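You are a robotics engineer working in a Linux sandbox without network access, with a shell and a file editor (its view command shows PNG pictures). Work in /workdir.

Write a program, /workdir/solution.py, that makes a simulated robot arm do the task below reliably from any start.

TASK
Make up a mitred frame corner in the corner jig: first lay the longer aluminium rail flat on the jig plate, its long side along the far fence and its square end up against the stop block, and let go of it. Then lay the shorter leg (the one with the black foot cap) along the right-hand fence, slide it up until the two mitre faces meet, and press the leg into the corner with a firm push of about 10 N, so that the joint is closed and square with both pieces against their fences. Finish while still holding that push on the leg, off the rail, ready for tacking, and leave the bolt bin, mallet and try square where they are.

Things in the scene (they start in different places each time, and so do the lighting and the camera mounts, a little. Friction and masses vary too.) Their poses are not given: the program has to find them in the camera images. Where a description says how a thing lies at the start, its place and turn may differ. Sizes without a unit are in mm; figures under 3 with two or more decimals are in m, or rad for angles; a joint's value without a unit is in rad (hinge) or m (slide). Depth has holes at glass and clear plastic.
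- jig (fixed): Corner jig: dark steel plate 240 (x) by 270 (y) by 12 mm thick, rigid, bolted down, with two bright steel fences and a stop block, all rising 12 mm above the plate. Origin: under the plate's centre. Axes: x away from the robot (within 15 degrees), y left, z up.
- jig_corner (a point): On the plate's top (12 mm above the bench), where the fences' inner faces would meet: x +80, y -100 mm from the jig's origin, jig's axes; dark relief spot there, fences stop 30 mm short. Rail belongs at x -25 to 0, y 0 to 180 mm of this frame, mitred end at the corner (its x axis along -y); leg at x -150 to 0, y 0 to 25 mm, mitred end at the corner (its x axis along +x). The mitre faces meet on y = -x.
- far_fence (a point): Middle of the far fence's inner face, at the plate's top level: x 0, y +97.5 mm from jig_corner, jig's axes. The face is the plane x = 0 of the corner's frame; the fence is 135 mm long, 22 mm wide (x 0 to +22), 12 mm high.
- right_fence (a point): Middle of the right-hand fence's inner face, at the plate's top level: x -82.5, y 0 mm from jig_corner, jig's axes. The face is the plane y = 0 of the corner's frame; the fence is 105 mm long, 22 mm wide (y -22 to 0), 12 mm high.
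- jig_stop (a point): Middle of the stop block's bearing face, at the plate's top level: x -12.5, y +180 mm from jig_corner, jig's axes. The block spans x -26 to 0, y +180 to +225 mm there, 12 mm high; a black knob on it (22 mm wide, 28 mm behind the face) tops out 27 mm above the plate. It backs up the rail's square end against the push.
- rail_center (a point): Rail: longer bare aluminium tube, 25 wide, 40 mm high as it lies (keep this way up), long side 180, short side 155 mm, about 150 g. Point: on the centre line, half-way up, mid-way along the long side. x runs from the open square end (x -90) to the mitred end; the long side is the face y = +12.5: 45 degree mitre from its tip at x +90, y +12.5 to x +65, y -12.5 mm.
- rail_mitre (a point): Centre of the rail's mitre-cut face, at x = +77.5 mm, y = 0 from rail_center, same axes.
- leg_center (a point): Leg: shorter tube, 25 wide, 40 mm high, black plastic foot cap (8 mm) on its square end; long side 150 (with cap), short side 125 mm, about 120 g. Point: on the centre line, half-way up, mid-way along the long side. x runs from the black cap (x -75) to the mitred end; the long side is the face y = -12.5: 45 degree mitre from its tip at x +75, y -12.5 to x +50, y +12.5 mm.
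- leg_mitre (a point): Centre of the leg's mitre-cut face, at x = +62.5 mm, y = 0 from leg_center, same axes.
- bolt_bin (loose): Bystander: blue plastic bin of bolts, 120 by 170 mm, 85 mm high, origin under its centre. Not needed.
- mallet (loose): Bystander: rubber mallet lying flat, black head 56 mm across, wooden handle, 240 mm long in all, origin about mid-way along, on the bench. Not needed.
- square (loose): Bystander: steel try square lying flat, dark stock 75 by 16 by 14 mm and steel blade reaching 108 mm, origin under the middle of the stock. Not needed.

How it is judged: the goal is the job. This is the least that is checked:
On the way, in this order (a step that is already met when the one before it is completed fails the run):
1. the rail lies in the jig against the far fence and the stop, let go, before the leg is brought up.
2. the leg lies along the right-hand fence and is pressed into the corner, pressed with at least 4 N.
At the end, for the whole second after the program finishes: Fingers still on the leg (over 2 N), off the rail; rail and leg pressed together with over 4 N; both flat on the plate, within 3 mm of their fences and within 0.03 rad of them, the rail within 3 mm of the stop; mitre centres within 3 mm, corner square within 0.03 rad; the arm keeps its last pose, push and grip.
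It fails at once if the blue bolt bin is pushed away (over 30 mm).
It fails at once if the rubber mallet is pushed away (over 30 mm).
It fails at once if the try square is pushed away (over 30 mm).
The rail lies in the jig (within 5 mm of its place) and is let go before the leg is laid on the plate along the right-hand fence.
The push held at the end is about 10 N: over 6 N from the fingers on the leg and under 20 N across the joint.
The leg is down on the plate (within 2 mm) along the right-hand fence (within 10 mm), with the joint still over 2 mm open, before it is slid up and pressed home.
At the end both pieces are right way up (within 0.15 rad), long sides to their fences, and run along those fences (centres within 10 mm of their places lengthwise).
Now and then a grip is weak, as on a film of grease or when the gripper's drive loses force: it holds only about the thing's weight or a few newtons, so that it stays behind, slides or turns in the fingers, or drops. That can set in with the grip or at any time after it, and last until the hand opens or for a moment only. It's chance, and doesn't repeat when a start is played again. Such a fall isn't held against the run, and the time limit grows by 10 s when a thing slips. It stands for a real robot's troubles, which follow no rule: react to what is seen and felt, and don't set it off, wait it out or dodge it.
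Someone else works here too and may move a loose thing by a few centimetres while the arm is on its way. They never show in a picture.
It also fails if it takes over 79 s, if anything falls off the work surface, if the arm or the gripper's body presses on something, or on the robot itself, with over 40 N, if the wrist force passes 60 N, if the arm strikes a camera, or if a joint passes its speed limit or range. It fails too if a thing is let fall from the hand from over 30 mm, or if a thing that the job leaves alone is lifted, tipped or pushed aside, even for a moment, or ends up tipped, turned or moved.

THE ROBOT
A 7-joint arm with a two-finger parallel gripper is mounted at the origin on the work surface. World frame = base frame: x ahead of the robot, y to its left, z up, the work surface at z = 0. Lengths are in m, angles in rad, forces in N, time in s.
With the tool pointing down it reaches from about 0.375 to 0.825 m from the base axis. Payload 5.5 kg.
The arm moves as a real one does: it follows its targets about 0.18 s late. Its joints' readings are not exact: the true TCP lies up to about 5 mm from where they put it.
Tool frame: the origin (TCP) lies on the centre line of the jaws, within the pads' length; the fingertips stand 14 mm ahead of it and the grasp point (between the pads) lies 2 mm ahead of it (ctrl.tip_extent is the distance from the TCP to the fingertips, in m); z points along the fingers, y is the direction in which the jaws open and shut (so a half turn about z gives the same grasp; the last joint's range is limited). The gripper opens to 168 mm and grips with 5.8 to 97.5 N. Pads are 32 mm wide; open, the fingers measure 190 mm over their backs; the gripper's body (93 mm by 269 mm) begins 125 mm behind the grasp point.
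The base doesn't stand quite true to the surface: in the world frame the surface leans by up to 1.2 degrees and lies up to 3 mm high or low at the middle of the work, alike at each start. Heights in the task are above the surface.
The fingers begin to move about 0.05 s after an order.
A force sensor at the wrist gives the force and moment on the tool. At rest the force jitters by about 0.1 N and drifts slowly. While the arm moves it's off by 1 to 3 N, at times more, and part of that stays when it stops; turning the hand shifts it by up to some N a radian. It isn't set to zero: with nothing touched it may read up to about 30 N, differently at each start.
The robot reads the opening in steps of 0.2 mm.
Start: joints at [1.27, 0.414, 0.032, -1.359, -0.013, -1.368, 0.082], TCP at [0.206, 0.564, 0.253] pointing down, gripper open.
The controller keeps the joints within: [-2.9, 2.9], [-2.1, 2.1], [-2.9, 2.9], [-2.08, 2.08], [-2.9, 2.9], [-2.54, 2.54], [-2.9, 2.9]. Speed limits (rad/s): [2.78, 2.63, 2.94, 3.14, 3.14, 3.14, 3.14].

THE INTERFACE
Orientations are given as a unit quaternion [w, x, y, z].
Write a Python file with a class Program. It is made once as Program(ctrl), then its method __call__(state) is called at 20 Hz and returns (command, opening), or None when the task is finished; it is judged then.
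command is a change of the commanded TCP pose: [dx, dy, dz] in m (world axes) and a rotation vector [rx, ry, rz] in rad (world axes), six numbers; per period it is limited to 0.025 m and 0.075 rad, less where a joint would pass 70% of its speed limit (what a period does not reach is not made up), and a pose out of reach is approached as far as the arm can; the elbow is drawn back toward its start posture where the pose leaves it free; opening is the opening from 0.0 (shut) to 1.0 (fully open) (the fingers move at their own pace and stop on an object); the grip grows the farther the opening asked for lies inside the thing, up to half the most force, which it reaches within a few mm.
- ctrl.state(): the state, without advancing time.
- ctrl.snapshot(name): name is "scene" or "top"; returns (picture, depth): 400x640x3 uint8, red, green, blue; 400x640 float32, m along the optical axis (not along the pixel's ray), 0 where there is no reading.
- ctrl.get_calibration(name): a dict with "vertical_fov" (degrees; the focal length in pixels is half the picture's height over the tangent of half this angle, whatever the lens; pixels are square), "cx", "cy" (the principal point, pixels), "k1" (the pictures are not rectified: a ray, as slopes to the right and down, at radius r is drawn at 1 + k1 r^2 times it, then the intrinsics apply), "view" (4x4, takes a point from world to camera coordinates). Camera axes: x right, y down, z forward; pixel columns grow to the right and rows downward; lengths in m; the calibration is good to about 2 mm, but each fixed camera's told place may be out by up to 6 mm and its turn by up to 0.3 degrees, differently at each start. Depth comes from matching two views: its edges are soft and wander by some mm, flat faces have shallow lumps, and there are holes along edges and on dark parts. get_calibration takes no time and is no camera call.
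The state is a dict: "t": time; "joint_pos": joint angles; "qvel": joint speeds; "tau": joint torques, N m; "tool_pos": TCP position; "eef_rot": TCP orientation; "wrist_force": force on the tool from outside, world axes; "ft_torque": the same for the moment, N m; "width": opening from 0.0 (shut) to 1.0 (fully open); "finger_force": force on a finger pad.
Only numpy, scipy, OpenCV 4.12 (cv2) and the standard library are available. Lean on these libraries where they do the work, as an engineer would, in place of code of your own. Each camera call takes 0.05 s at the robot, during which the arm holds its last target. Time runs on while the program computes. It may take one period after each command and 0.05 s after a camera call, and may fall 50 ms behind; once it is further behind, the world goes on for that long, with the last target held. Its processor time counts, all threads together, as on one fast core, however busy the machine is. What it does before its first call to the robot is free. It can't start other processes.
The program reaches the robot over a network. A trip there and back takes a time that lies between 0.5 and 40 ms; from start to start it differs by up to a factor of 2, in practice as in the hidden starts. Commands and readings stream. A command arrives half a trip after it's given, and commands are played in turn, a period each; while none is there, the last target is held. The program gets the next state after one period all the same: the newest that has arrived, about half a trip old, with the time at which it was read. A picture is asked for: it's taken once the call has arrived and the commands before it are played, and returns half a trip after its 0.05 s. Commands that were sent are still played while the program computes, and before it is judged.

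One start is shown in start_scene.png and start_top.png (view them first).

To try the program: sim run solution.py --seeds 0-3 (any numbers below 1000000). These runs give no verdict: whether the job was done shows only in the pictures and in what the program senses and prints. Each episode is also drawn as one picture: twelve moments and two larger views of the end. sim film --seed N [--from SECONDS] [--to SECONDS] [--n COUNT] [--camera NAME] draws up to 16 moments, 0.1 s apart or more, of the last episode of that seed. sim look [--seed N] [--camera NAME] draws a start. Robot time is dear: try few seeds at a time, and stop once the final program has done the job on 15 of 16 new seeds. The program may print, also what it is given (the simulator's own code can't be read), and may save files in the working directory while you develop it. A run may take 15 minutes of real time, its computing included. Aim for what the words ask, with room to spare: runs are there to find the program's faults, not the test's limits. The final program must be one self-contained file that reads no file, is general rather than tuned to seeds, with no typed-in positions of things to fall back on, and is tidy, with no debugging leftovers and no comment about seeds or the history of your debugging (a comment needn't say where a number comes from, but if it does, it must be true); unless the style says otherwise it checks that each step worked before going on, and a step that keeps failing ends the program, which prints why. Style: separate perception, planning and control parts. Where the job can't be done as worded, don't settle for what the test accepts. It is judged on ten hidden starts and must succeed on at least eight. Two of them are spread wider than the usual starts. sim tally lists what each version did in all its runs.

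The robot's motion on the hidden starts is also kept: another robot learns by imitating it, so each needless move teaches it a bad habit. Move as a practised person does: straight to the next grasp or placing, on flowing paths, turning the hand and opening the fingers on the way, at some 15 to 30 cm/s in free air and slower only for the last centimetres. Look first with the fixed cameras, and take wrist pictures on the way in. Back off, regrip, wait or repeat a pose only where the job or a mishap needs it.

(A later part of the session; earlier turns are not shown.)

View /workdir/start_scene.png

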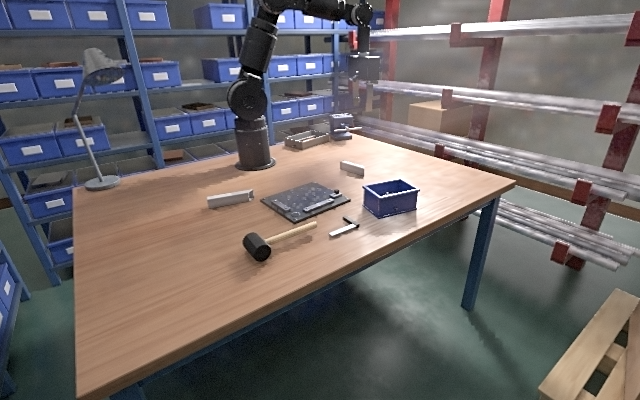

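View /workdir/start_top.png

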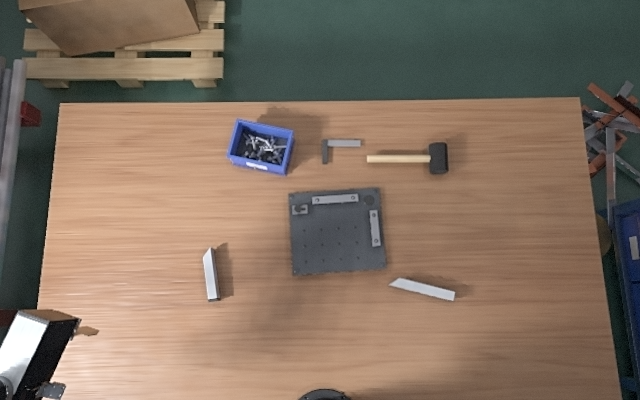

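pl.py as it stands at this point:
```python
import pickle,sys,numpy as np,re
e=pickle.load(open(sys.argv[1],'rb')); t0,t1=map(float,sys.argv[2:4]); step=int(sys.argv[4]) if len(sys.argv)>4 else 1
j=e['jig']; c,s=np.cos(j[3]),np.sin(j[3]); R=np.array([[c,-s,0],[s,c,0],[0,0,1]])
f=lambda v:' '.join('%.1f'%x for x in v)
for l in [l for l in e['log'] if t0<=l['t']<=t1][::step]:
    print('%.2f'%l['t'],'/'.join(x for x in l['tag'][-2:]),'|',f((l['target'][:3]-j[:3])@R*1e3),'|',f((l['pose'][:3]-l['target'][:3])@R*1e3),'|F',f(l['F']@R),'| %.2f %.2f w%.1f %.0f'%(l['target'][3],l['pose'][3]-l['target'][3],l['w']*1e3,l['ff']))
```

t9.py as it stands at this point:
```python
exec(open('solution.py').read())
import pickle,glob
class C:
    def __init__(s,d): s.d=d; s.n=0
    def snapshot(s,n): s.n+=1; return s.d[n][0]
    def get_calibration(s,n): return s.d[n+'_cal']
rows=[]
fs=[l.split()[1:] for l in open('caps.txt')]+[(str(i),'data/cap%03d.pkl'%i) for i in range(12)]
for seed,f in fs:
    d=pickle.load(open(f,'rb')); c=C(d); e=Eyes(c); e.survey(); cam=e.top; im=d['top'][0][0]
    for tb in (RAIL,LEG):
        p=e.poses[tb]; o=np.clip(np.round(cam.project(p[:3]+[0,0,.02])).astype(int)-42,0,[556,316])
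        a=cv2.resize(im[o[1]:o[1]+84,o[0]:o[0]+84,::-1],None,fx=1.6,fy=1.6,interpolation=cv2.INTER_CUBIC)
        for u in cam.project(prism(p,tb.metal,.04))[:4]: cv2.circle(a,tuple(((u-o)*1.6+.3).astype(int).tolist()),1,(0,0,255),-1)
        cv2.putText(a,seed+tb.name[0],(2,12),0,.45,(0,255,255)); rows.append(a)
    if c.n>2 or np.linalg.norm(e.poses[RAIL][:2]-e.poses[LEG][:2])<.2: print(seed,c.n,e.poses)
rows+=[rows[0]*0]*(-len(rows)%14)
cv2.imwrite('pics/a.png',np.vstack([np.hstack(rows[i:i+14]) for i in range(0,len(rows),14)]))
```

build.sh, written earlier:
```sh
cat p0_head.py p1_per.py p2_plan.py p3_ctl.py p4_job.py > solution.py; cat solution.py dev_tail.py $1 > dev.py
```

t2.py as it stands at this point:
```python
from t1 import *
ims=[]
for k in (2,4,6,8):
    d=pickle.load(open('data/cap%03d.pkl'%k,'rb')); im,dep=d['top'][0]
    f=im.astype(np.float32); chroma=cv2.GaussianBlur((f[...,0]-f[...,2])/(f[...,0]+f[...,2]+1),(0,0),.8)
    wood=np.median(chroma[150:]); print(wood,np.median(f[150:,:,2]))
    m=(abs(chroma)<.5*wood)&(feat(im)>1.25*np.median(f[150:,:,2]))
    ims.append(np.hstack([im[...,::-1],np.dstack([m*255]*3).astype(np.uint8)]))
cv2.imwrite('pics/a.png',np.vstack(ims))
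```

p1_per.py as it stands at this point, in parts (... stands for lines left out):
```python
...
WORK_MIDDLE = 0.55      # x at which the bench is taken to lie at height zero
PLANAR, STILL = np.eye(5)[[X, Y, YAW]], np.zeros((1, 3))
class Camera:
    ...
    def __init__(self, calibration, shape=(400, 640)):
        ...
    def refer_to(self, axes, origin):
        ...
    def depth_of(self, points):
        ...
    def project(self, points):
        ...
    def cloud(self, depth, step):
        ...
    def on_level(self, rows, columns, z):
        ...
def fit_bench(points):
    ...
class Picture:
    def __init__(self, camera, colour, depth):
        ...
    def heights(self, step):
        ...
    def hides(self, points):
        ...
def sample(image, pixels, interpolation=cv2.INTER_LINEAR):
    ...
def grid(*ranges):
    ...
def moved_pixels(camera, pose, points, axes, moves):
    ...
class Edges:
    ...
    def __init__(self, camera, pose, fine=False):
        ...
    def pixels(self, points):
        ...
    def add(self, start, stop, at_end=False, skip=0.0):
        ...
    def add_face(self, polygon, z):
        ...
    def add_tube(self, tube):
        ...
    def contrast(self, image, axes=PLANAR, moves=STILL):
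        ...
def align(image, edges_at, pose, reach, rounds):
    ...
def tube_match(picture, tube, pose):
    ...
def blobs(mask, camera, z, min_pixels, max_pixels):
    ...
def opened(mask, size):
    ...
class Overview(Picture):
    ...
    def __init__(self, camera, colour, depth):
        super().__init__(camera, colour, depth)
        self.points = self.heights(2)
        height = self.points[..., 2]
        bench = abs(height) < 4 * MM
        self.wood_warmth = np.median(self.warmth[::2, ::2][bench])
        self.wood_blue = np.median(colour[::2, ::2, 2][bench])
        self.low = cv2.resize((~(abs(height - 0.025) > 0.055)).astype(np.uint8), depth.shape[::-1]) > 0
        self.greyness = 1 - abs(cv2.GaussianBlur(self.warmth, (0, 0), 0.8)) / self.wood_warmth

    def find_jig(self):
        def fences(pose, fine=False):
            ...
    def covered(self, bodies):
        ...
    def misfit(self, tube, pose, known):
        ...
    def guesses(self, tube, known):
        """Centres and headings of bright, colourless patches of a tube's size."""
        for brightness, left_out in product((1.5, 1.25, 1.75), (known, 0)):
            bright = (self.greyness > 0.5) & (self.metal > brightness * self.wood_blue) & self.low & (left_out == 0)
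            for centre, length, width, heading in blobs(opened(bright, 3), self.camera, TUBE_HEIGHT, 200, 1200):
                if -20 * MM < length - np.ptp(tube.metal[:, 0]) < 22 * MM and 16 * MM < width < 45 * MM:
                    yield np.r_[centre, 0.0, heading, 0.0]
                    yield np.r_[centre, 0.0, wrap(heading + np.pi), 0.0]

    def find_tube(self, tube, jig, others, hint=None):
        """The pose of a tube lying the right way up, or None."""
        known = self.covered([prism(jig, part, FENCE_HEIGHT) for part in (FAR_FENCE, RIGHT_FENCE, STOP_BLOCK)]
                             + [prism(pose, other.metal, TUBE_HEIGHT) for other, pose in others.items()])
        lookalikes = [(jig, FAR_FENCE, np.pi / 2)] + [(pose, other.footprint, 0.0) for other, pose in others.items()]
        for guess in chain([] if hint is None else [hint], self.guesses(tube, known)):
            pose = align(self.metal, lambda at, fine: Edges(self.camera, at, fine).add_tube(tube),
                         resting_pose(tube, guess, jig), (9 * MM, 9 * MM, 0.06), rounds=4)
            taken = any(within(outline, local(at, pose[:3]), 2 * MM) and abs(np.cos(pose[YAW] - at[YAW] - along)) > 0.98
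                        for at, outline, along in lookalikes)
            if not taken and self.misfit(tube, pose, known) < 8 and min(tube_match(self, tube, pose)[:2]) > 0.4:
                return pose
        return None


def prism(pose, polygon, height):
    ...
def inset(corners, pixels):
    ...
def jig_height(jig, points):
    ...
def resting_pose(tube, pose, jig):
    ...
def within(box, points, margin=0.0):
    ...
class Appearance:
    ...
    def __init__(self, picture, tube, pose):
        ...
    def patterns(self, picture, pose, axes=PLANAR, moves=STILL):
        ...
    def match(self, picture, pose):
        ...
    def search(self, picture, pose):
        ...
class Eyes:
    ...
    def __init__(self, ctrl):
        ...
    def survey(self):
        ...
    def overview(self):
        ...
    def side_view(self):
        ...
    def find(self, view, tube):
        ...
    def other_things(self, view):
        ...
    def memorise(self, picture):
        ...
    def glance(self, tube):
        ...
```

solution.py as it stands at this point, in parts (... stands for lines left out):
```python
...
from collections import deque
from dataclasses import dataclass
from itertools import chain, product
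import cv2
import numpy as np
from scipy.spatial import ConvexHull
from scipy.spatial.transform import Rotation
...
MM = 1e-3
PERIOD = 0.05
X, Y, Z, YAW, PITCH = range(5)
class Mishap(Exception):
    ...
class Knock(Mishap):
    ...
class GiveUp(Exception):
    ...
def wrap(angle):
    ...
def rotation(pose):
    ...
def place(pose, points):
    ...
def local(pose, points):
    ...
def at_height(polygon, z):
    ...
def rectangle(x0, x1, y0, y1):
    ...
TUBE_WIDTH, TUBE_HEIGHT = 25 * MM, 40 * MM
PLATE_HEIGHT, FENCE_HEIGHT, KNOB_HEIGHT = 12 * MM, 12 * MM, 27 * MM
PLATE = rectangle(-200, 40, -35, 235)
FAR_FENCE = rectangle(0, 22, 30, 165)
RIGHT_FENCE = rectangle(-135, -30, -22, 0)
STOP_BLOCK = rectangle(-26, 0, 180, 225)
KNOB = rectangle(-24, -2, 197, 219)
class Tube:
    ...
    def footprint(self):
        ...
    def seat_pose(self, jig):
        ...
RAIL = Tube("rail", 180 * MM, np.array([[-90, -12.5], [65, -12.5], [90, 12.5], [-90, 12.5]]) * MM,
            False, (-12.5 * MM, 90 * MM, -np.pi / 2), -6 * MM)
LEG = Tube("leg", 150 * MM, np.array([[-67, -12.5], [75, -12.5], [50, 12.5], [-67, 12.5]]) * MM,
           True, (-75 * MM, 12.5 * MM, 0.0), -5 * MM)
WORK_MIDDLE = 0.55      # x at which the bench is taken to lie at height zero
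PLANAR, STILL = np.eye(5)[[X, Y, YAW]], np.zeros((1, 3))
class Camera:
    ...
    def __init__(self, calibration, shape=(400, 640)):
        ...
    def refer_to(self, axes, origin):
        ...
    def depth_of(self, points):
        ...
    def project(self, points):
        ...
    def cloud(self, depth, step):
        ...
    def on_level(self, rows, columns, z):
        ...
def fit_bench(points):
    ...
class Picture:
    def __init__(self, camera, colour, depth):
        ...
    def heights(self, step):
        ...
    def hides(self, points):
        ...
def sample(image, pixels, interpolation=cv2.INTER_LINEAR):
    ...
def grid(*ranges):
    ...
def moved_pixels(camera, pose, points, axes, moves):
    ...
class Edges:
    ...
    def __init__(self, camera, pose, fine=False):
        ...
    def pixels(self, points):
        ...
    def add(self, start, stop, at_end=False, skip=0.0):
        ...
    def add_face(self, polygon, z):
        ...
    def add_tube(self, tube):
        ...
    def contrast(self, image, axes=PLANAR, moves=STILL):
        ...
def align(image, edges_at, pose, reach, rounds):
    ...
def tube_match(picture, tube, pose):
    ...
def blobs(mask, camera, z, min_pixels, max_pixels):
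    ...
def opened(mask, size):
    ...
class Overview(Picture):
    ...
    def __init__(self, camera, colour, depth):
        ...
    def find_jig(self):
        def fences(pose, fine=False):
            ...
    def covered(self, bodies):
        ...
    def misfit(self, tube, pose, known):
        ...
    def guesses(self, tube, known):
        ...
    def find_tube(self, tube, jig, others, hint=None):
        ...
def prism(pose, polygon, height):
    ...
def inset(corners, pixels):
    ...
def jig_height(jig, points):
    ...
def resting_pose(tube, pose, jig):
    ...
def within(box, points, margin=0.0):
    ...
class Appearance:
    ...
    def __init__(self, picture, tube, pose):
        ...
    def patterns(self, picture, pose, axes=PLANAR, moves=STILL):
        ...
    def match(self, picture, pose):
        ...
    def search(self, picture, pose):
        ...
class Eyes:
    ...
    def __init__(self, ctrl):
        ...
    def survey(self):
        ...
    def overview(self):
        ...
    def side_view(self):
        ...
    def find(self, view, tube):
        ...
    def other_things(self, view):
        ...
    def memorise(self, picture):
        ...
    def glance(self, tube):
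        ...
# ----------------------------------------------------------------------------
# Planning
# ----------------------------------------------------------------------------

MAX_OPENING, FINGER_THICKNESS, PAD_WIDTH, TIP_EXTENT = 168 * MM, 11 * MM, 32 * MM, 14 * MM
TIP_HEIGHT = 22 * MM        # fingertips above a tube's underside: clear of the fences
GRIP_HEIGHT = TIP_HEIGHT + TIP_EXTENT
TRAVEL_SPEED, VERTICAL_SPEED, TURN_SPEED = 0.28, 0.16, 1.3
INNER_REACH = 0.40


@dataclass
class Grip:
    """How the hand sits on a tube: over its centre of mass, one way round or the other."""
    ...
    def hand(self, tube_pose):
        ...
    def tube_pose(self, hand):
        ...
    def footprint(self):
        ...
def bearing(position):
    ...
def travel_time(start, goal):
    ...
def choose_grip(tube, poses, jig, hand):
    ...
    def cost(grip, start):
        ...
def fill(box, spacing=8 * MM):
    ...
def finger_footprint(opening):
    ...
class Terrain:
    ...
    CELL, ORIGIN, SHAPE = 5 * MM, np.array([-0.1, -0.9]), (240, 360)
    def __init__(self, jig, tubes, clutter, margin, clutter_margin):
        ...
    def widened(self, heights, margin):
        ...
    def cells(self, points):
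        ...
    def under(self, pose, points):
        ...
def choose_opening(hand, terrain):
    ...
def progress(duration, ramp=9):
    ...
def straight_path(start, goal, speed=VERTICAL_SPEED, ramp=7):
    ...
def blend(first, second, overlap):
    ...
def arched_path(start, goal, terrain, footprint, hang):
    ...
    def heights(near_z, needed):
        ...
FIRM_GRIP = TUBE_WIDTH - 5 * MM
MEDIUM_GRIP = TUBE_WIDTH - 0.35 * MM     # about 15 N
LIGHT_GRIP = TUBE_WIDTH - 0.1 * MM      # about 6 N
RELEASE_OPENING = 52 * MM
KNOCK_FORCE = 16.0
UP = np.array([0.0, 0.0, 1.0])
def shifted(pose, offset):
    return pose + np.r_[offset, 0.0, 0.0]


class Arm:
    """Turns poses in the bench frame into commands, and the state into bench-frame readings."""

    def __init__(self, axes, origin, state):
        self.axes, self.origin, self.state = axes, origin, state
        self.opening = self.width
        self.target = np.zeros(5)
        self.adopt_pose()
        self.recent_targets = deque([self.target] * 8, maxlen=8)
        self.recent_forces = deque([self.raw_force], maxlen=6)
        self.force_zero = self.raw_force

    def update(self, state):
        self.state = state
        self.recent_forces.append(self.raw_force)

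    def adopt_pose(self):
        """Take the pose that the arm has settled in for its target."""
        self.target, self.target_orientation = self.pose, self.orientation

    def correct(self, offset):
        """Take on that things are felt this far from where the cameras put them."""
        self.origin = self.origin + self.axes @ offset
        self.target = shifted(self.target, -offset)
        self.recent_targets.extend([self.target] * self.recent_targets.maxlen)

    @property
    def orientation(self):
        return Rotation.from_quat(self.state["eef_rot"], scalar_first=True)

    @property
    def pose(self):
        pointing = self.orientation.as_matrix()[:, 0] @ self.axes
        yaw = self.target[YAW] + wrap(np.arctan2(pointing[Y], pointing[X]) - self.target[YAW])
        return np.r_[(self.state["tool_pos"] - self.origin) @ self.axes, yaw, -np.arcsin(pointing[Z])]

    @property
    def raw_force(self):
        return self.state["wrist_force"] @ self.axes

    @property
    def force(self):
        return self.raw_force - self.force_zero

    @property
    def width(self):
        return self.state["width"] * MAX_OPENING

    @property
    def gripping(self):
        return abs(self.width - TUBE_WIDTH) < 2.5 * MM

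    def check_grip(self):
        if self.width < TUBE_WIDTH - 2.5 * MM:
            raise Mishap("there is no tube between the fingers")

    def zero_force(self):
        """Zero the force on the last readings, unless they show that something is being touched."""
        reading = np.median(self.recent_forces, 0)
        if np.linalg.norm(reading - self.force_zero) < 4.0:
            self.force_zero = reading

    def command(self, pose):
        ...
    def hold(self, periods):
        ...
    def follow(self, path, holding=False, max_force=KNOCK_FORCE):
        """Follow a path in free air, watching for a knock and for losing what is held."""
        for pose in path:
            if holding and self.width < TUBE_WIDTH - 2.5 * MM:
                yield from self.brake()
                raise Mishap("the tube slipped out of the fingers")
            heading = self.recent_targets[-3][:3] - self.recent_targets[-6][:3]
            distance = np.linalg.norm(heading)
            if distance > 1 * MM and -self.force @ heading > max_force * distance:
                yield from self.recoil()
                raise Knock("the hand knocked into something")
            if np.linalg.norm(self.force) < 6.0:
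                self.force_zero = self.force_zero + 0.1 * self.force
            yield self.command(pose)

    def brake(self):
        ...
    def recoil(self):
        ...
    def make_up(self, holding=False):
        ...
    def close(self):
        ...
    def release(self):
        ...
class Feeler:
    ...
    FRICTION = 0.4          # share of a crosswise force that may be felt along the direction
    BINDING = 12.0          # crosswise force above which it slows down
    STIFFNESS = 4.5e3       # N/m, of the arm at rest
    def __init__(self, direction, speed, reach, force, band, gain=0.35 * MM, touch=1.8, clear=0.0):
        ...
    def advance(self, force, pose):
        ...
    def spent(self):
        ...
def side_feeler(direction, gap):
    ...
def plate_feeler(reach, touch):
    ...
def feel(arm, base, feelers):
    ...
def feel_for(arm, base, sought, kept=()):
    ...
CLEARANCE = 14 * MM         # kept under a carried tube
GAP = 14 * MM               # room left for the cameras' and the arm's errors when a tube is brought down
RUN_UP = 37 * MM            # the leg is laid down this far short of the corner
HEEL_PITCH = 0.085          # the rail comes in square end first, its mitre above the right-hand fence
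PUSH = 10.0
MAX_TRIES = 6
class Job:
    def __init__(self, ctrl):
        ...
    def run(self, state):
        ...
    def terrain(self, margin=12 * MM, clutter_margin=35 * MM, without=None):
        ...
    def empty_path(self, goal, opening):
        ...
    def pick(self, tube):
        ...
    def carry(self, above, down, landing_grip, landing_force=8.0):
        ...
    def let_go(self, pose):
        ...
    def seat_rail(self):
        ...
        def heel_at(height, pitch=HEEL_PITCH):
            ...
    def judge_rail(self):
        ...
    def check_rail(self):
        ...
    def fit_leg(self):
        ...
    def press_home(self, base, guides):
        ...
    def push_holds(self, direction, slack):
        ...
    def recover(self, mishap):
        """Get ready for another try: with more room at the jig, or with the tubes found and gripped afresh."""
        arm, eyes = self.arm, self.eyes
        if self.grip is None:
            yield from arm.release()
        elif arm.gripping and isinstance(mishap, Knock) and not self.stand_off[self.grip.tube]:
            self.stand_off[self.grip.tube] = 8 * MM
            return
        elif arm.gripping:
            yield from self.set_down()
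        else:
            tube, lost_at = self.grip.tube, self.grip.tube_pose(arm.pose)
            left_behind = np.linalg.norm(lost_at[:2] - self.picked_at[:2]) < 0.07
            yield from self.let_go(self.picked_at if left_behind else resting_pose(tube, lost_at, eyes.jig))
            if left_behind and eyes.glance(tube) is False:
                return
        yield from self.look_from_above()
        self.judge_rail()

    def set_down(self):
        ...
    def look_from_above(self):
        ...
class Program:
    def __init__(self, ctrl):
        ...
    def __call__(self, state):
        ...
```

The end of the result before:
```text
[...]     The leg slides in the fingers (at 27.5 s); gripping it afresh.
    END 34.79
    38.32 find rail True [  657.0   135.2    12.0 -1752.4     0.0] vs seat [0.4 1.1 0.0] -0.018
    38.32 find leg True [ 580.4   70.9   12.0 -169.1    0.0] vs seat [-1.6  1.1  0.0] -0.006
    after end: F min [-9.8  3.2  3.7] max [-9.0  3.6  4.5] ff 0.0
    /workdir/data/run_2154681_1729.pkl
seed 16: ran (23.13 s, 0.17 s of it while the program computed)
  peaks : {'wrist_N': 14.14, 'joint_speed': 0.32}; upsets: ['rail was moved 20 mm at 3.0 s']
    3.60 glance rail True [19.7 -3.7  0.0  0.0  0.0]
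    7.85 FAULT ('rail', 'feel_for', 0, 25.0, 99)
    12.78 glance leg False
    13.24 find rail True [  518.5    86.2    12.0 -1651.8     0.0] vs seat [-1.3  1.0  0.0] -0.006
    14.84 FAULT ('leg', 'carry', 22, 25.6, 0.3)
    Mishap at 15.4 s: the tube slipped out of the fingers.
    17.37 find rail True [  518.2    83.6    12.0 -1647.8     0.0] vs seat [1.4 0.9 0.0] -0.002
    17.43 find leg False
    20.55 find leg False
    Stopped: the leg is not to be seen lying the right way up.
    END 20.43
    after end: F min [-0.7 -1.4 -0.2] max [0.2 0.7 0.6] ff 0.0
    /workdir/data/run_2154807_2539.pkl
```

```bash
cd /workdir; sim film --seed 16 --from 14.6 --to 16.2 --n 12; python3 pl.py data/run_2154807_2539.pkl 14.7 15.6 2; python3 pl.py data/run_2154681_1729.pkl 4.4 6 2;  python3 pl.py data/run_2154681_1729.pkl 23 35 5
```

```text
picture: /workdir/pics/part_1_16.png
14.74 carry:976/follow:779 | -55.3 242.4 92.0 | 9.4 28.1 1.1 |F 0.2 -0.7 -0.5 | 2.36 0.30 w24.9 49
14.84 carry:976/follow:779 | -58.6 231.1 92.0 | 9.0 27.9 1.0 |F 0.2 -0.5 -0.1 | 2.24 0.30 w24.9 49
14.94 carry:976/follow:779 | -61.8 219.7 92.0 | 9.0 27.9 1.0 |F -0.1 -0.7 0.9 | 2.11 0.30 w25.4 0
15.04 carry:976/follow:779 | -65.0 208.3 92.0 | 9.1 27.9 1.1 |F 0.1 -0.1 0.5 | 1.98 0.30 w25.6 0
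15.14 carry:976/follow:779 | -68.3 197.0 92.0 | 9.1 27.9 1.2 |F -0.4 -0.8 1.1 | 1.85 0.30 w25.6 0
15.24 carry:976/follow:779 | -71.5 185.6 92.0 | 9.1 27.9 1.2 |F -0.8 -0.4 0.8 | 1.72 0.30 w23.4 0
15.34 follow:770/brake:784 | -73.6 178.5 92.0 | 7.9 23.7 1.2 |F -0.5 0.1 0.8 | 1.64 0.26 w20.5 0
15.44 release:822/hold:764 | -74.0 177.1 92.0 | 5.3 13.9 1.3 |F -0.1 -1.1 0.2 | 1.63 0.15 w20.0 0
15.54 release:822/hold:764 | -74.0 177.1 92.0 | 3.0 5.2 1.5 |F -0.5 -2.1 1.2 | 1.63 0.06 w22.5 0
4.44 close:808/hold:764 | -60.0 -285.9 24.0 | -0.2 0.6 -0.8 |F 0.1 0.3 -0.6 | 1.04 0.00 w27.8 0
4.54 carry:974/follow:779 | -60.0 -285.9 24.3 | -0.0 0.5 -0.5 |F 0.0 0.3 -1.9 | 1.04 0.00 w25.1 3
4.64 carry:974/follow:779 | -60.0 -285.6 27.9 | -0.0 0.2 -3.6 |F -0.3 0.6 -0.6 | 1.04 0.00 w25.1 0
4.74 carry:974/follow:779 | -59.6 -281.4 37.9 | -0.3 -4.1 -13.1 |F -0.7 0.5 -0.3 | 1.04 -0.00 w25.4 0
4.84 carry:976/follow:779 | -58.4 -267.8 51.1 | -0.2 -17.9 -24.0 |F 1.1 -0.9 -0.5 | 1.06 -0.02 w25.4 0
4.94 carry:976/follow:779 | -56.3 -244.8 61.1 | -4.7 -39.1 -27.7 |F 0.1 -0.6 -0.7 | 1.08 -0.04 w25.4 0
5.04 carry:976/follow:779 | -53.8 -217.9 64.8 | -7.8 -58.1 -20.0 |F -0.8 -1.7 0.2 | 1.11 -0.06 w25.4 0
5.14 carry:976/follow:779 | -51.3 -190.7 65.0 | -6.0 -66.0 -7.8 |F -0.8 -0.4 1.4 | 1.14 -0.07 w25.4 0
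5.24 carry:976/follow:779 | -48.9 -163.5 65.0 | -4.3 -67.0 -0.3 |F 0.2 0.9 1.0 | 1.16 -0.07 w23.9 0
5.34 follow:770/brake:784 | -47.3 -146.5 65.0 | -2.6 -56.3 2.3 |F 0.8 0.7 0.7 | 1.18 -0.06 w20.5 0
5.44 release:822/hold:764 | -47.0 -143.1 65.0 | -1.5 -32.6 2.4 |F 0.1 1.6 -0.3 | 1.18 -0.03 w20.0 0
5.54 release:822/hold:764 | -47.0 -143.1 65.0 | -0.2 -10.8 2.7 |F 0.1 3.6 0.1 | 1.18 -0.01 w21.5 0
5.64 look_from_above:1128/follow:779 | -47.1 -143.3 65.3 | 1.1 -0.6 3.0 |F 0.4 2.8 -0.2 | 1.18 0.00 w38.6 0
5.74 look_from_above:1128/follow:779 | -49.5 -146.9 69.5 | 3.5 3.8 -1.5 |F 0.1 0.3 -0.0 | 1.17 0.01 w50.2 0
5.84 look_from_above:1128/follow:779 | -57.0 -158.6 81.0 | 10.7 15.7 -13.5 |F 0.4 0.5 0.4 | 1.15 0.03 w51.7 0
5.94 look_from_above:1128/follow:779 | -69.8 -178.3 96.5 | 21.8 33.4 -28.3 |F 1.1 0.7 -1.0 | 1.11 0.07 w51.9 0
23.04 fit_leg:1041/feel_for:889 | -117.0 24.4 38.9 | -0.3 2.1 1.7 |F -0.1 0.1 0.3 | -0.16 -0.00 w25.1 3
23.29 fit_leg:1041/feel_for:889 | -117.0 20.9 37.2 | 0.2 3.7 2.5 |F 0.2 0.1 0.5 | -0.16 0.00 w25.1 3
23.54 fit_leg:1041/feel_for:889 | -117.0 17.4 35.4 | 0.1 3.6 2.3 |F 0.0 0.4 0.1 | -0.16 -0.00 w25.1 3
23.79 fit_leg:1041/feel_for:889 | -117.0 13.9 35.2 | 0.2 3.7 0.7 |F -0.1 1.4 5.0 | -0.16 -0.00 w25.1 2
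24.04 fit_leg:1041/feel_for:889 | -117.0 10.4 35.2 | -0.0 3.6 0.2 |F -0.1 0.2 0.3 | -0.16 0.00 w25.1 2
24.29 fit_leg:1041/feel_for:889 | -117.0 6.9 35.1 | 0.0 3.6 0.6 |F 0.0 0.3 0.3 | -0.16 -0.00 w25.1 2
24.54 fit_leg:1041/feel_for:889 | -117.0 6.3 34.8 | 0.1 0.9 0.8 |F -0.5 5.0 1.7 | -0.16 -0.00 w25.1 4
24.79 fit_leg:1044/press_home:1065 | -112.8 6.5 34.8 | -4.1 0.7 0.8 |F -1.3 4.4 4.7 | -0.16 0.00 w25.1 4
25.04 fit_leg:1044/press_home:1065 | -106.4 6.6 34.8 | -7.5 0.6 0.1 |F -1.2 4.2 -0.1 | -0.16 0.00 w25.1 4
25.29 fit_leg:1044/press_home:1065 | -97.6 6.6 34.7 | -7.6 0.6 2.0 |F -0.9 3.1 0.3 | -0.16 -0.00 w25.1 4
25.54 fit_leg:1044/press_home:1065 | -91.2 6.6 34.5 | -6.0 0.6 0.7 |F -1.9 5.5 0.7 | -0.16 -0.00 w25.1 5
25.79 fit_leg:1044/press_home:1065 | -87.2 6.6 34.4 | -3.9 0.6 0.5 |F -3.0 6.3 5.1 | -0.16 -0.00 w25.1 3
26.04 fit_leg:1044/press_home:1065 | -83.2 6.6 34.4 | -3.7 0.6 0.6 |F -2.8 5.5 4.0 | -0.16 -0.00 w25.1 3
26.29 fit_leg:1044/press_home:1065 | -81.0 6.6 34.4 | -2.7 0.6 0.4 |F -5.8 5.8 4.2 | -0.16 -0.00 w25.1 3
26.54 fit_leg:1044/press_home:1065 | -80.6 6.7 34.4 | -1.0 0.5 -0.2 |F -3.6 6.7 6.8 | -0.16 -0.00 w25.1 3
26.79 fit_leg:1044/press_home:1065 | -80.1 6.7 34.5 | -0.7 0.5 -1.0 |F -3.5 5.6 7.1 | -0.16 0.00 w25.1 3
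27.04 fit_leg:1044/press_home:1065 | -79.6 6.7 34.6 | -0.5 0.5 -1.6 |F -4.4 5.3 6.4 | -0.16 0.00 w25.1 3
27.29 fit_leg:1044/press_home:1065 | -79.3 6.7 34.6 | 0.3 0.5 -1.6 |F -6.8 3.3 0.9 | -0.16 0.00 w25.1 4
27.54 release:822/hold:764 | -79.2 6.7 34.6 | 0.2 0.6 -1.6 |F -7.2 3.4 1.6 | -0.16 0.00 w25.1 4
27.79 fit_leg:1051/follow:779 | -81.9 6.8 34.7 | 3.5 -0.5 -0.8 |F -0.0 0.1 1.0 | -0.16 -0.00 w49.0 0
28.04 fit_leg:1051/follow:779 | -102.8 7.1 35.5 | 19.2 -1.7 -0.7 |F 0.8 -0.4 0.5 | -0.16 -0.00 w51.9 0
28.29 fit_leg:1051/follow:779 | -116.8 7.3 36.0 | 12.9 0.5 -0.1 |F -0.3 0.2 0.7 | -0.16 0.00 w51.9 0
28.54 fit_leg:1052/hold:764 | -117.0 7.3 36.0 | 1.3 0.6 1.4 |F -0.5 -0.0 0.5 | -0.16 0.00 w51.9 0
28.79 close:808/hold:764 | -117.0 7.3 36.0 | 0.2 0.1 0.6 |F 0.8 -0.0 -0.3 | -0.16 -0.00 w33.3 0
29.04 fit_leg:1041/feel_for:889 | -117.0 5.2 36.0 | -0.5 2.6 0.3 |F 0.1 -1.6 -0.1 | -0.16 -0.00 w25.1 8
29.29 fit_leg:1041/feel_for:889 | -117.0 6.2 35.8 | -0.3 1.0 0.6 |F -3.3 10.5 1.8 | -0.16 -0.00 w25.1 6
29.54 fit_leg:1041/feel_for:889 | -117.0 6.2 35.5 | -0.3 1.1 0.8 |F -2.9 3.6 2.5 | -0.16 -0.00 w25.1 6
29.79 fit_leg:1044/press_home:1065 | -114.3 6.2 35.6 | -2.9 1.2 0.7 |F -2.9 4.2 4.7 | -0.16 0.00 w25.1 6
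30.04 fit_leg:1044/press_home:1065 | -113.7 6.2 35.7 | -2.7 1.1 0.5 |F -11.5 4.2 0.3 | -0.16 -0.00 w25.1 6
30.29 fit_leg:1044/press_home:1065 | -113.8 6.2 35.6 | -1.2 1.1 0.9 |F -12.6 3.3 1.4 | -0.16 -0.00 w25.1 6
30.54 fit_leg:1044/press_home:1065 | -114.0 6.2 35.3 | -0.8 1.2 1.1 |F -12.9 1.8 2.6 | -0.16 -0.00 w25.1 6
30.79 fit_leg:1044/press_home:1065 | -114.2 6.1 34.9 | -0.6 1.2 1.3 |F -11.3 2.3 3.9 | -0.16 -0.00 w25.1 15
31.04 fit_leg:1044/press_home:1065 | -114.2 6.1 34.8 | -0.6 1.2 1.2 |F -9.2 3.5 7.3 | -0.16 -0.00 w25.1 15
31.29 fit_leg:1044/press_home:1065 | -114.4 6.1 35.3 | -0.4 1.2 0.7 |F -13.9 3.7 21.1 | -0.16 -0.00 w25.1 15
31.54 fit_leg:1044/press_home:1065 | -114.5 6.1 35.7 | -0.3 1.2 0.3 |F -7.6 3.8 8.1 | -0.16 -0.00 w25.1 15
31.79 fit_leg:1044/press_home:1065 | -114.2 6.1 35.7 | -0.6 1.2 0.3 |F -6.4 3.7 3.5 | -0.16 -0.00 w25.1 15
32.04 fit_leg:1044/press_home:1065 | -114.2 6.1 35.8 | -0.6 1.3 0.2 |F -11.7 3.1 10.1 | -0.16 -0.00 w25.1 15
32.29 fit_leg:1044/press_home:1065 | -114.2 6.1 35.9 | -0.5 1.3 0.1 |F -9.9 3.3 5.2 | -0.16 -0.00 w25.1 15
32.54 push_holds:1085/hold:764 | -114.2 6.1 35.9 | -0.5 1.2 0.1 |F -8.6 3.4 3.3 | -0.16 -0.00 w25.1 15
32.79 push_holds:1085/hold:764 | -114.2 6.1 35.9 | -0.6 1.2 0.1 |F -8.4 3.2 3.1 | -0.16 -0.00 w25.1 15
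33.04 push_holds:1085/hold:764 | -114.2 6.1 35.9 | -0.6 1.2 0.1 |F -8.3 3.5 2.6 | -0.16 -0.00 w25.1 15
33.29 push_holds:1085/hold:764 | -114.2 6.1 35.9 | -0.6 1.2 0.1 |F -7.8 3.3 2.3 | -0.16 -0.00 w25.1 15
33.54 fit_leg:1044/press_home:1065 | -114.1 6.1 35.9 | -0.7 1.2 0.1 |F -8.2 3.5 2.6 | -0.16 -0.00 w25.1 15
33.79 fit_leg:1044/press_home:1065 | -114.0 6.1 35.9 | -0.7 1.2 0.1 |F -10.4 3.4 5.3 | -0.16 -0.00 w25.1 15
34.04 push_holds:1085/hold:764 | -114.0 6.1 36.0 | -0.7 1.2 0.1 |F -10.4 3.2 5.2 | -0.16 -0.00 w25.1 15
34.29 push_holds:1085/hold:764 | -114.0 6.1 36.0 | -0.7 1.2 0.1 |F -10.2 3.1 5.0 | -0.16 -0.00 w25.1 15
34.54 push_holds:1085/hold:764 | -114.0 6.1 36.0 | -0.7 1.2 0.1 |F -9.8 3.2 4.8 | -0.16 -0.00 w25.1 15
34.79  | -114.0 6.1 36.0 | -0.7 1.3 0.1 |F -9.8 3.2 4.4 | -0.16 -0.00 w25.1 15
```

View /workdir/pics/part_1_16.png

```bash
cd /workdir; python3 - <<'E'
import pickle,cv2,numpy as np
e=pickle.load(open('data/run_2154807_2539.pkl','rb'))
t=[p for p in e['pics'] if p[0]=='top']
cv2.imwrite('pics/a.png',cv2.resize(np.hstack([t[-2][2][100:330,150:450],t[-1][2][100:330,150:450]])[...,::-1],None,fx=3,fy=3,interpolation=cv2.INTER_CUBIC))
E
```

View /workdir/pics/a.png

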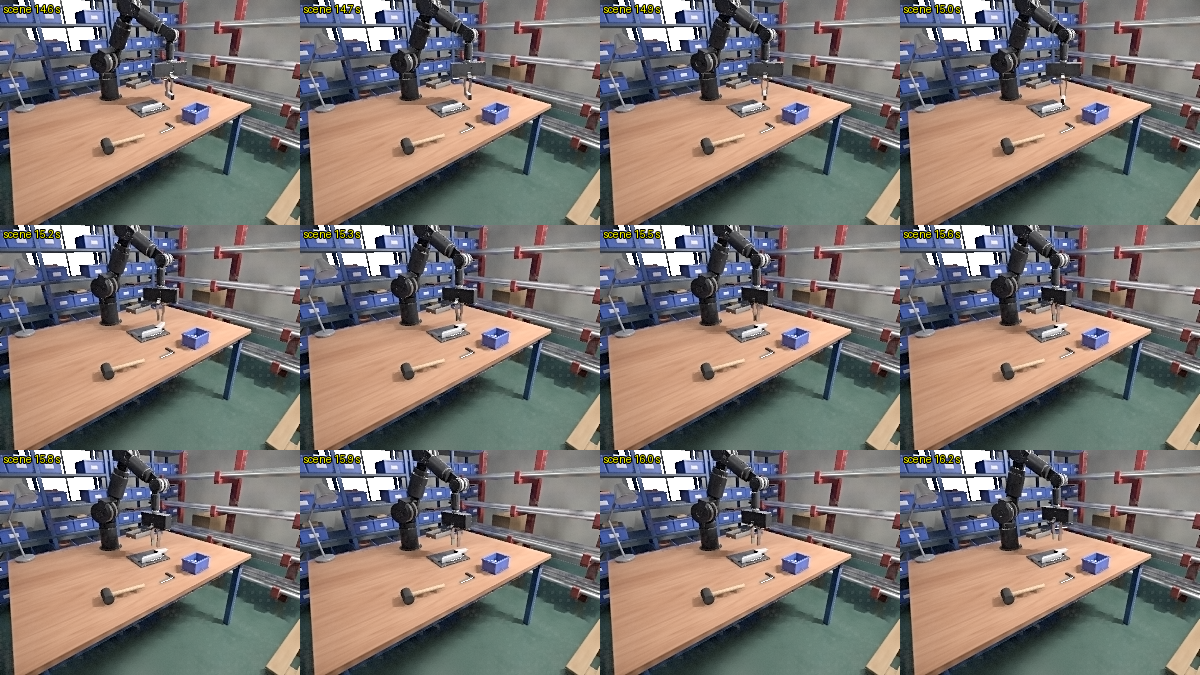

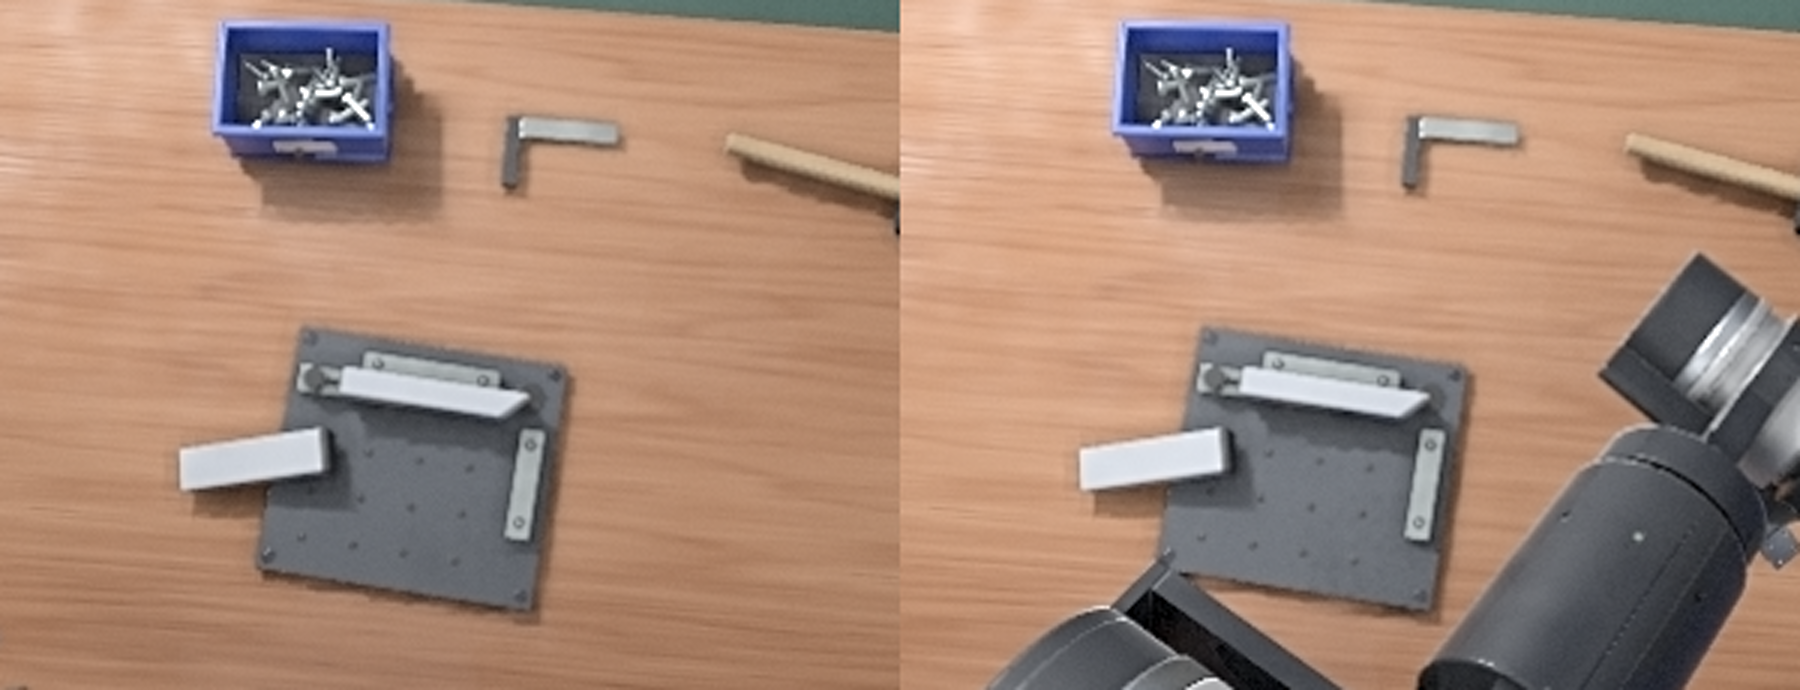

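```bash
cd /workdir; python3 - <<'E'
import pickle,glob,numpy as np
for fn in sorted(glob.glob('old/run*')+glob.glob('data/run*')):
    e=pickle.load(open(fn,'rb')); L=e['log']
    t=np.array([l['t'] for l in L]); ff=np.array([l['ff'] for l in L]); w=np.array([l['w'] for l in L])*1e3
    ev=[]; 
    for i in range(3,len(L)-8):
        if ff[i-3:i].min()>44 and ff[i]<42 and ff[i+1:i+40].max()>44: ev.append('%.1f:%.0f'%(t[i],ff[i:i+8].min()))
    print(fn,len(L),'firm s %.1f'%((ff>44).sum()*.05),ev)
E
sim tally | tail -8; sim --help 2>&1 | head -30
```

```text
data/run_2154681_1729.pkl 705 firm s 6.8 []
data/run_2154807_2539.pkl 422 firm s 3.4 []
old/run_2146462_11906.pkl 383 firm s 8.7 []
old/run_2146505_11903.pkl 442 firm s 5.7 []
old/run_2146605_11901.pkl 710 firm s 7.8 []
old/run_2146648_11904.pkl 1053 firm s 10.4 []
old/run_2148357_18328.pkl 395 firm s 7.6 []
old/run_2148363_18332.pkl 440 firm s 9.2 []
old/run_2148370_18329.pkl 403 firm s 7.8 []
old/run_2148385_18330.pkl 464 firm s 11.4 []
old/run_2149121_21514.pkl 447 firm s 6.2 []
old/run_2149129_21512.pkl 506 firm s 6.3 []
old/run_2149137_21511.pkl 515 firm s 4.8 []
old/run_2149194_21513.pkl 659 firm s 8.5 ['12.1:13']
old/run_2151065_28900.pkl 442 firm s 6.2 []
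old/run_2151219_29927.pkl 462 firm s 6.5 []
old/run_2151429_30918.pkl 821 firm s 10.8 []
old/run_2153328_31864.pkl 485 firm s 8.1 []
old/run_2153499_32525.pkl 537 firm s 7.2 []
old/run_2153657_929.pkl 494 firm s 7.7 []
version 8, dev.py: 4 runs, on seeds 6-9; peak wrist force 48 N, highest fall 0 mm, largest shift of a thing to be left alone 0 mm
version 9, dev.py: 4 runs, on seeds 8-11; peak wrist force 28 N, highest fall 1 mm, largest shift of a thing to be left alone 0 mm
version 10, probe2.py: 40 runs, on seeds 12-51; peak wrist force 0 N, highest fall 0 mm, largest shift of a thing to be left alone 0 mm
version 11, dev.py: 3 runs, on seeds 9,30,41; peak wrist force 26 N, highest fall 0 mm, largest shift of a thing to be left alone 0 mm
version 12, dev.py: 3 runs, on seeds 22-23,41; peak wrist force 34 N, highest fall 0 mm, largest shift of a thing to be left alone 0 mm
version 13, dev.py: 1 runs, on seeds 12; peak wrist force 28 N, highest fall 0 mm, largest shift of a thing to be left alone 0 mm
version 14, dev.py: 1 runs, on seeds 16; peak wrist force 14 N, highest fall 21 mm, largest shift of a thing to be left alone 0 mm
The program as it stands hasn't run.
usage: sim [-h] {run,look,film,tally} ...

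positional arguments:
  {run,look,film,tally}

options:
  -h, --help            show this help message and exit
```

```bash
cd /workdir; python3 - <<'E'
p=open('p3_ctl.py').read()
a=p.index('    @property\n    def gripping'); b=p.index('    def zero_force')
p=p[:a]+'''    @property
    def gripping(self):
        """Whether something keeps the fingers from closing as asked."""
        return self.opening < TUBE_WIDTH and self.width > TUBE_WIDTH - 2.5 * MM

    def check_grip(self):
        if not self.gripping:
            raise Mishap("there is no tube between the fingers")

'''+p[b:]
p=p.replace("if holding and self.width < TUBE_WIDTH - 2.5 * MM:","if holding and not self.gripping:")
open('p3_ctl.py','w').write(p)
p=open('p2_plan.py').read()
p=p.replace("0.28, 0.16, 1.3","0.28, 0.16, 1.4")
open('p2_plan.py','w').write(p)
p=open('p4_job.py').read()
p=p.replace('''            left_behind = np.linalg.norm(lost_at[:2] - self.picked_at[:2]) < 0.07
            yield from self.let_go(self.picked_at if left_behind else resting_pose(tube, lost_at, eyes.jig))
            if left_behind and eyes.glance(tube) is False:
                return
''','''            yield from self.let_go(self.picked_at)
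            if np.linalg.norm(lost_at[:2] - self.picked_at[:2]) < 0.13 and eyes.glance(tube) is not None:
                return
            eyes.poses[tube] = resting_pose(tube, lost_at, eyes.jig)
''')
open('p4_job.py','w').write(p)
E
sh build.sh; cat > t10.py <<'E'
exec(open('solution.py').read())
import pickle,sys
class C:
    def __init__(s,d,f): s.d=d; s.f=f
    def snapshot(s,n): c,z=s.d[n][0]; return np.clip(s.f(c.astype(np.float32)),0,255).astype(np.uint8),z
    def get_calibration(s,n): return s.d[n+'_cal']
fs=[l.split()[1:] for l in open('caps.txt')]+[(str(i),'data/cap%03d.pkl'%i) for i in range(12)]
rng=np.random.default_rng(0); ramp=np.linspace(-1,1,640)[None,:,None]
V=dict(dark=lambda c:c*.65,bright=lambda c:c*1.3,warm=lambda c:c*[1.07,1,.9],cold=lambda c:c*[.92,1,1.08],noise=lambda c:c+rng.normal(0,5,c.shape),ramp=lambda c:c*(1+.45*ramp),ramp2=lambda c:c*(1-.45*ramp))
bad={k:[] for k in V}
for seed,f in fs:
    d=pickle.load(open(f,'rb')); e0=Eyes(C(d,lambda c:c)); e0.survey()
    for k,fn in V.items():
        e=Eyes(C(d,fn))
        try: e.survey()
        except GiveUp: bad[k].append(seed+':'+('jig' if e.jig is None else 'leg' if RAIL in e.poses else 'rail')); continue
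        for a,b in [(e.jig,e0.jig)]+[(e.poses[t],e0.poses[t]) for t in (RAIL,LEG)]:
            if np.linalg.norm(a[:2]-b[:2])>.004 or abs(wrap(a[3]-b[3]))>.03: bad[k].append(seed+':WRONG %.0f %.2f'%(np.linalg.norm(a[:2]-b[:2])*1e3,wrap(a[3]-b[3])))
for k in V: print(k,len(bad[k]),bad[k])
E
python3 t10.py
```

```text
dark 0 []
bright 0 []
warm 1 ['22:rail']
cold 52 ['12:jig', '13:jig', '14:jig', '15:jig', '16:jig', '17:jig', '18:jig', '19:jig', '20:jig', '21:jig', '22:jig', '23:jig', '24:jig', '25:jig', '26:jig', '27:jig', '28:jig', '29:jig', '30:jig', '31:jig', '32:jig', '33:jig', '34:jig', '35:jig', '36:jig', '37:jig', '38:jig', '39:jig', '40:jig', '41:jig', '42:jig', '43:jig', '44:jig', '45:jig', '46:jig', '47:jig', '48:jig', '49:jig', '50:jig', '51:jig', '0:jig', '1:jig', '2:jig', '3:jig', '4:jig', '5:jig', '6:jig', '7:jig', '8:jig', '9:jig', '10:jig', '11:jig']
noise 0 []
ramp 0 []
ramp2 1 ['22:leg']
```

```bash
cd /workdir; cat > t11.py <<'E'
exec(open('t10.py').read().split('rng=')[0])
R=[]
for seed,f in fs:
    d=pickle.load(open(f,'rb')); e=Eyes(C(d,lambda c:c)); e.survey(); v=e.overview()
    pl=np.median(sample(v.warmth,v.camera.project(place(e.jig,fill(rectangle(-180,-40,20,200))))[None]))
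    tw=[np.median(sample(v.warmth,v.camera.project(place(e.poses[t],fill(rectangle(-50,50,-5,5))+[0,0,.04]))[None])) for t in (RAIL,LEG)]
    tb=[np.median(sample(v.metal,v.camera.project(place(e.poses[t],fill(rectangle(-50,50,-5,5))+[0,0,.04]))[None]))/v.wood_blue for t in (RAIL,LEG)]
    known=v.covered([prism(e.jig, part, FENCE_HEIGHT) for part in (FAR_FENCE, RIGHT_FENCE, STOP_BLOCK)])
    mf=[v.misfit(t,e.poses[t],known) for t in (RAIL,LEG)]
    def flip(t):
        g=e.poses[t]+[0,0,0,np.pi,0]
        return v.misfit(t,align(v.metal,lambda at,fine:Edges(v.camera,at,fine).add_tube(t),g,(.009,.009,.06),4),known)
    R.append([v.wood_warmth,pl,*tw,*tb,*mf,flip(RAIL),flip(LEG),*[min(tube_match(v,t,e.poses[t])[:2]) for t in (RAIL,LEG)]])
np.set_printoptions(precision=3,suppress=True,linewidth=200); print('wood plate railw legw railb legb mf mf flip flip match match')
print(np.percentile(R,[0,5,50,95,100],axis=0))
E
python3 t11.py
```

```text
wood plate railw legw railb legb mf mf flip flip match match
[[ 0.193 -0.054 -0.031 -0.036  1.645  1.609  0.     0.    10.    11.     0.597  0.647]
 [ 0.202 -0.052 -0.029 -0.028  1.762  1.692  0.     0.    10.55  13.     0.702  0.672]
 [ 0.228 -0.043 -0.022 -0.021  1.934  1.982  0.     0.    17.    30.5    0.902  0.851]
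 [ 0.249 -0.02  -0.012 -0.014  2.175  2.198  0.     0.    35.    45.45   0.964  0.964]
 [ 0.255 -0.002 -0.009 -0.013  2.244  2.269  1.     0.    46.    57.     0.966  0.981]]
```

```bash
cd /workdir; python3 - <<'E'
p=open('p1_per.py').read()
p=p.replace('''        self.greyness = 1 - abs(cv2.GaussianBlur(self.warmth, (0, 0), 0.8)) / self.wood_warmth
''','''        warmth = cv2.GaussianBlur(self.warmth, (0, 0), 0.8)
        self.greyness = (1 - warmth / self.wood_warmth) * (warmth > -0.22)      # 0 on wood and on blue plastic
''')
p=p.replace('"""Centres and headings of bright, colourless patches of a tube\'s size."""','"""For each bright, colourless patch of a tube\'s size, the two ways the tube may lie on it."""')
p=p.replace('''                    yield np.r_[centre, 0.0, heading, 0.0]
                    yield np.r_[centre, 0.0, wrap(heading + np.pi), 0.0]
''','''                    yield [np.r_[centre, 0.0, wrap(heading + turn), 0.0] for turn in (0.0, np.pi)]
''')
a=p.index('        for guess in chain('); b=p.index('            taken = any(')
p=p[:a]+'''        for guesses in chain([] if hint is None else [[hint]], self.guesses(tube, known)):
            fits = [align(self.metal, lambda at, fine: Edges(self.camera, at, fine).add_tube(tube),
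                          resting_pose(tube, guess, jig), (9 * MM, 9 * MM, 0.06), rounds=4) for guess in guesses]
            misfits = [self.misfit(tube, fit, known) for fit in fits]
            pose = fits[np.argmin(misfits)]
'''+p[b:]
p=p.replace("self.misfit(tube, pose, known) < 8 and","min(misfits) < 10 and")
open('p1_per.py','w').write(p)
E
sh build.sh; python3 t10.py; python3 t11.py
```

```text
dark 0 []
bright 0 []
warm 1 ['22:rail']
cold 1 ['22:rail']
noise 0 []
ramp 0 []
ramp2 1 ['22:leg']
wood plate railw legw railb legb mf mf flip flip match match
[[ 0.193 -0.054 -0.031 -0.036  1.645  1.609  0.     0.    10.    11.     0.597  0.647]
 [ 0.202 -0.052 -0.029 -0.028  1.762  1.692  0.     0.    10.55  13.     0.702  0.672]
 [ 0.228 -0.043 -0.022 -0.021  1.934  1.982  0.     0.    17.    30.5    0.902  0.851]
 [ 0.249 -0.02  -0.012 -0.014  2.175  2.198  0.     0.    35.    45.45   0.964  0.964]
 [ 0.255 -0.002 -0.009 -0.013  2.244  2.269  1.     0.    46.    57.     0.966  0.981]]
```

```bash
cd /workdir; cat > t12.py <<'E'
exec(open('t10.py').read().split('bad=')[0])
np.set_printoptions(precision=3,suppress=True,linewidth=200)
d=pickle.load(open(dict(fs)['22'],'rb')); e0=Eyes(C(d,lambda c:c)); e0.survey()
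for k,t in (('warm',RAIL),('cold',RAIL),('ramp2',LEG)):
    e0.ctrl=C(d,V[k]); v=e0.overview(); known=v.covered([prism(e0.jig, part, FENCE_HEIGHT) for part in (FAR_FENCE, RIGHT_FENCE, STOP_BLOCK)])
    print(k,v.wood_blue,v.wood_warmth,e0.poses[t],v.misfit(t,e0.poses[t],known),tube_match(v,t,e0.poses[t]))
    for g in v.guesses(t,known):
        f=[align(v.metal,lambda at,fine:Edges(v.camera,at,fine).add_tube(t),x,(.009,.009,.06),4) for x in g]
        print('   ',g[0],[v.misfit(t,x,known) for x in f],[min(tube_match(v,t,x)[:2]) for x in f])
    c=v.camera.project(e0.poses[t][:3]+[0,0,.04]).astype(int); print(v.metal[c[1]-9:c[1]+10,c[0]].round(),v.metal[c[1],c[0]-12:c[0]+13].round())
E
python3 t12.py
```

```text
warm 111.0 0.2948718 [0.447 0.268 0.    1.465 0.   ] 3 (np.float64(0.943095588684082), np.float64(0.8213913566187808), np.float64(1.0))
[ 21.  19.  23.  27.  58. 120. 156. 163. 166. 168. 167. 165. 163. 146. 101.  41.  32.  22.  17.] [159. 158. 161. 163. 165. 163. 163. 166. 166. 167. 164. 166. 168. 168. 171. 172. 173. 173. 171. 173. 172. 175. 176. 174. 176.]
cold 133.0 0.13651878 [0.447 0.268 0.    1.465 0.   ] 1 (np.float64(0.9129507064819335), np.float64(0.821062589946546), np.float64(1.0))
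[ 76.  73.  71.  73. 115. 169. 193. 188. 185. 185. 184. 188. 194. 195. 166.  94.  89.  82.  73.] [176. 175. 178. 180. 182. 180. 178. 181. 181. 182. 184. 183. 185. 185. 188. 187. 190. 190. 190. 192. 193. 194. 195. 195. 195.]
ramp2 120.0 0.21122113 [ 0.332 -0.403  0.    -0.316  0.   ] 0 (np.float64(0.7314634323120117), np.float64(0.873820686340332), np.float64(1.0))
    [0.445 0.255 0.    1.467 0.   ] [np.int64(51), np.int64(43)] [np.float64(0.38678139134457235), np.float64(0.6686806929738898)]
    [0.445 0.255 0.    1.467 0.   ] [np.int64(51), np.int64(43)] [np.float64(0.38678139134457235), np.float64(0.6686806929738898)]
[166. 164. 163. 161. 160. 160. 159. 159. 157. 157. 155. 156. 155. 154. 153. 153. 152. 152. 150.] [ 39.  44.  34.  53.  91. 115. 128. 152. 162. 161. 160. 157. 157. 156. 158. 160. 160. 117.  52.  37.  35.  31.  30.  30.  30.]
```

```bash
cd /workdir; sed -i 's/product((1.5, 1.25, 1.75), (known, 0))/product((1.5, 1.25, 1.75, 1.05), (known, 0))/; s/if -20 \* MM < length - np.ptp(tube.metal\[:, 0\]) < 22 \* MM and/if -30 * MM < length - np.ptp(tube.metal[:, 0]) < 22 * MM and/' p1_per.py; sh build.sh; python3 t10.py; python3 t9.py; cp pics/a.png pics/b.png
cat > f_leg.py <<'E'
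_find=Eyes.survey
def _s(s):
    _find(s); p=s.poses[LEG]; s.poses[LEG]=np.r_[place(p,[-.032,0,0]),p[3:]]; s.appearances[LEG].points=s.appearances[LEG].points+[.032,0,0]
Eyes.survey=_s
E
mv data/run_* old/; (echo "PLAN=[('rail','carry',0,25.4,.45)]"; cat f_base.py f_leg.py) > f_tail.py; sh build.sh f_tail.py; sim run dev.py --seeds 35 | grep -v -E ' 0.[0-2]. find|drawn|^1 run|printed' | sed 's/(forces smoothed.*limit)//'
```

```text
dark 0 []
bright 0 []
warm 0 []
cold 0 []
noise 0 []
ramp 0 []
ramp2 0 []
seed 35: ran (28.85 s, 0.18 s of it while the program computed)
  peaks : {'wrist_N': 20.78, 'joint_speed': 0.51}; upsets: ['rail was moved 22 mm at 1.4 s']
    2.08 glance rail True [  3.8 -21.3   0.0   0.0   0.0]
    3.52 FAULT ('rail', 'carry', 0, 25.4, 0.45)
    Mishap at 4.3 s: the tube slipped out of the fingers.
    4.56 glance rail False
    5.14 glance rail False
    14.68 glance leg False
    15.16 find rail True [  492.0   -51.8    12.0 -1351.6     0.0] vs seat [-0.4  0.9  0.0] -0.007
    Mishap at 17.8 s: the hand knocked into something.
    Mishap at 19.0 s: the hand knocked into something.
    23.04 find rail False
    23.12 find leg False
    26.25 find rail False
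    26.25 find leg True [ 392.8 -103.1   12.0  253.0    0.0] vs seat [-44.8  50.2   0.0] 0.027
    Stopped: the rail is not to be seen lying the right way up.
    END 26.12
    after end: F min [-0.6 -0.7 -0.1] max [0.7 1.1 0.5] ff 0.0
    /workdir/data/run_2157169_3931.pkl
```

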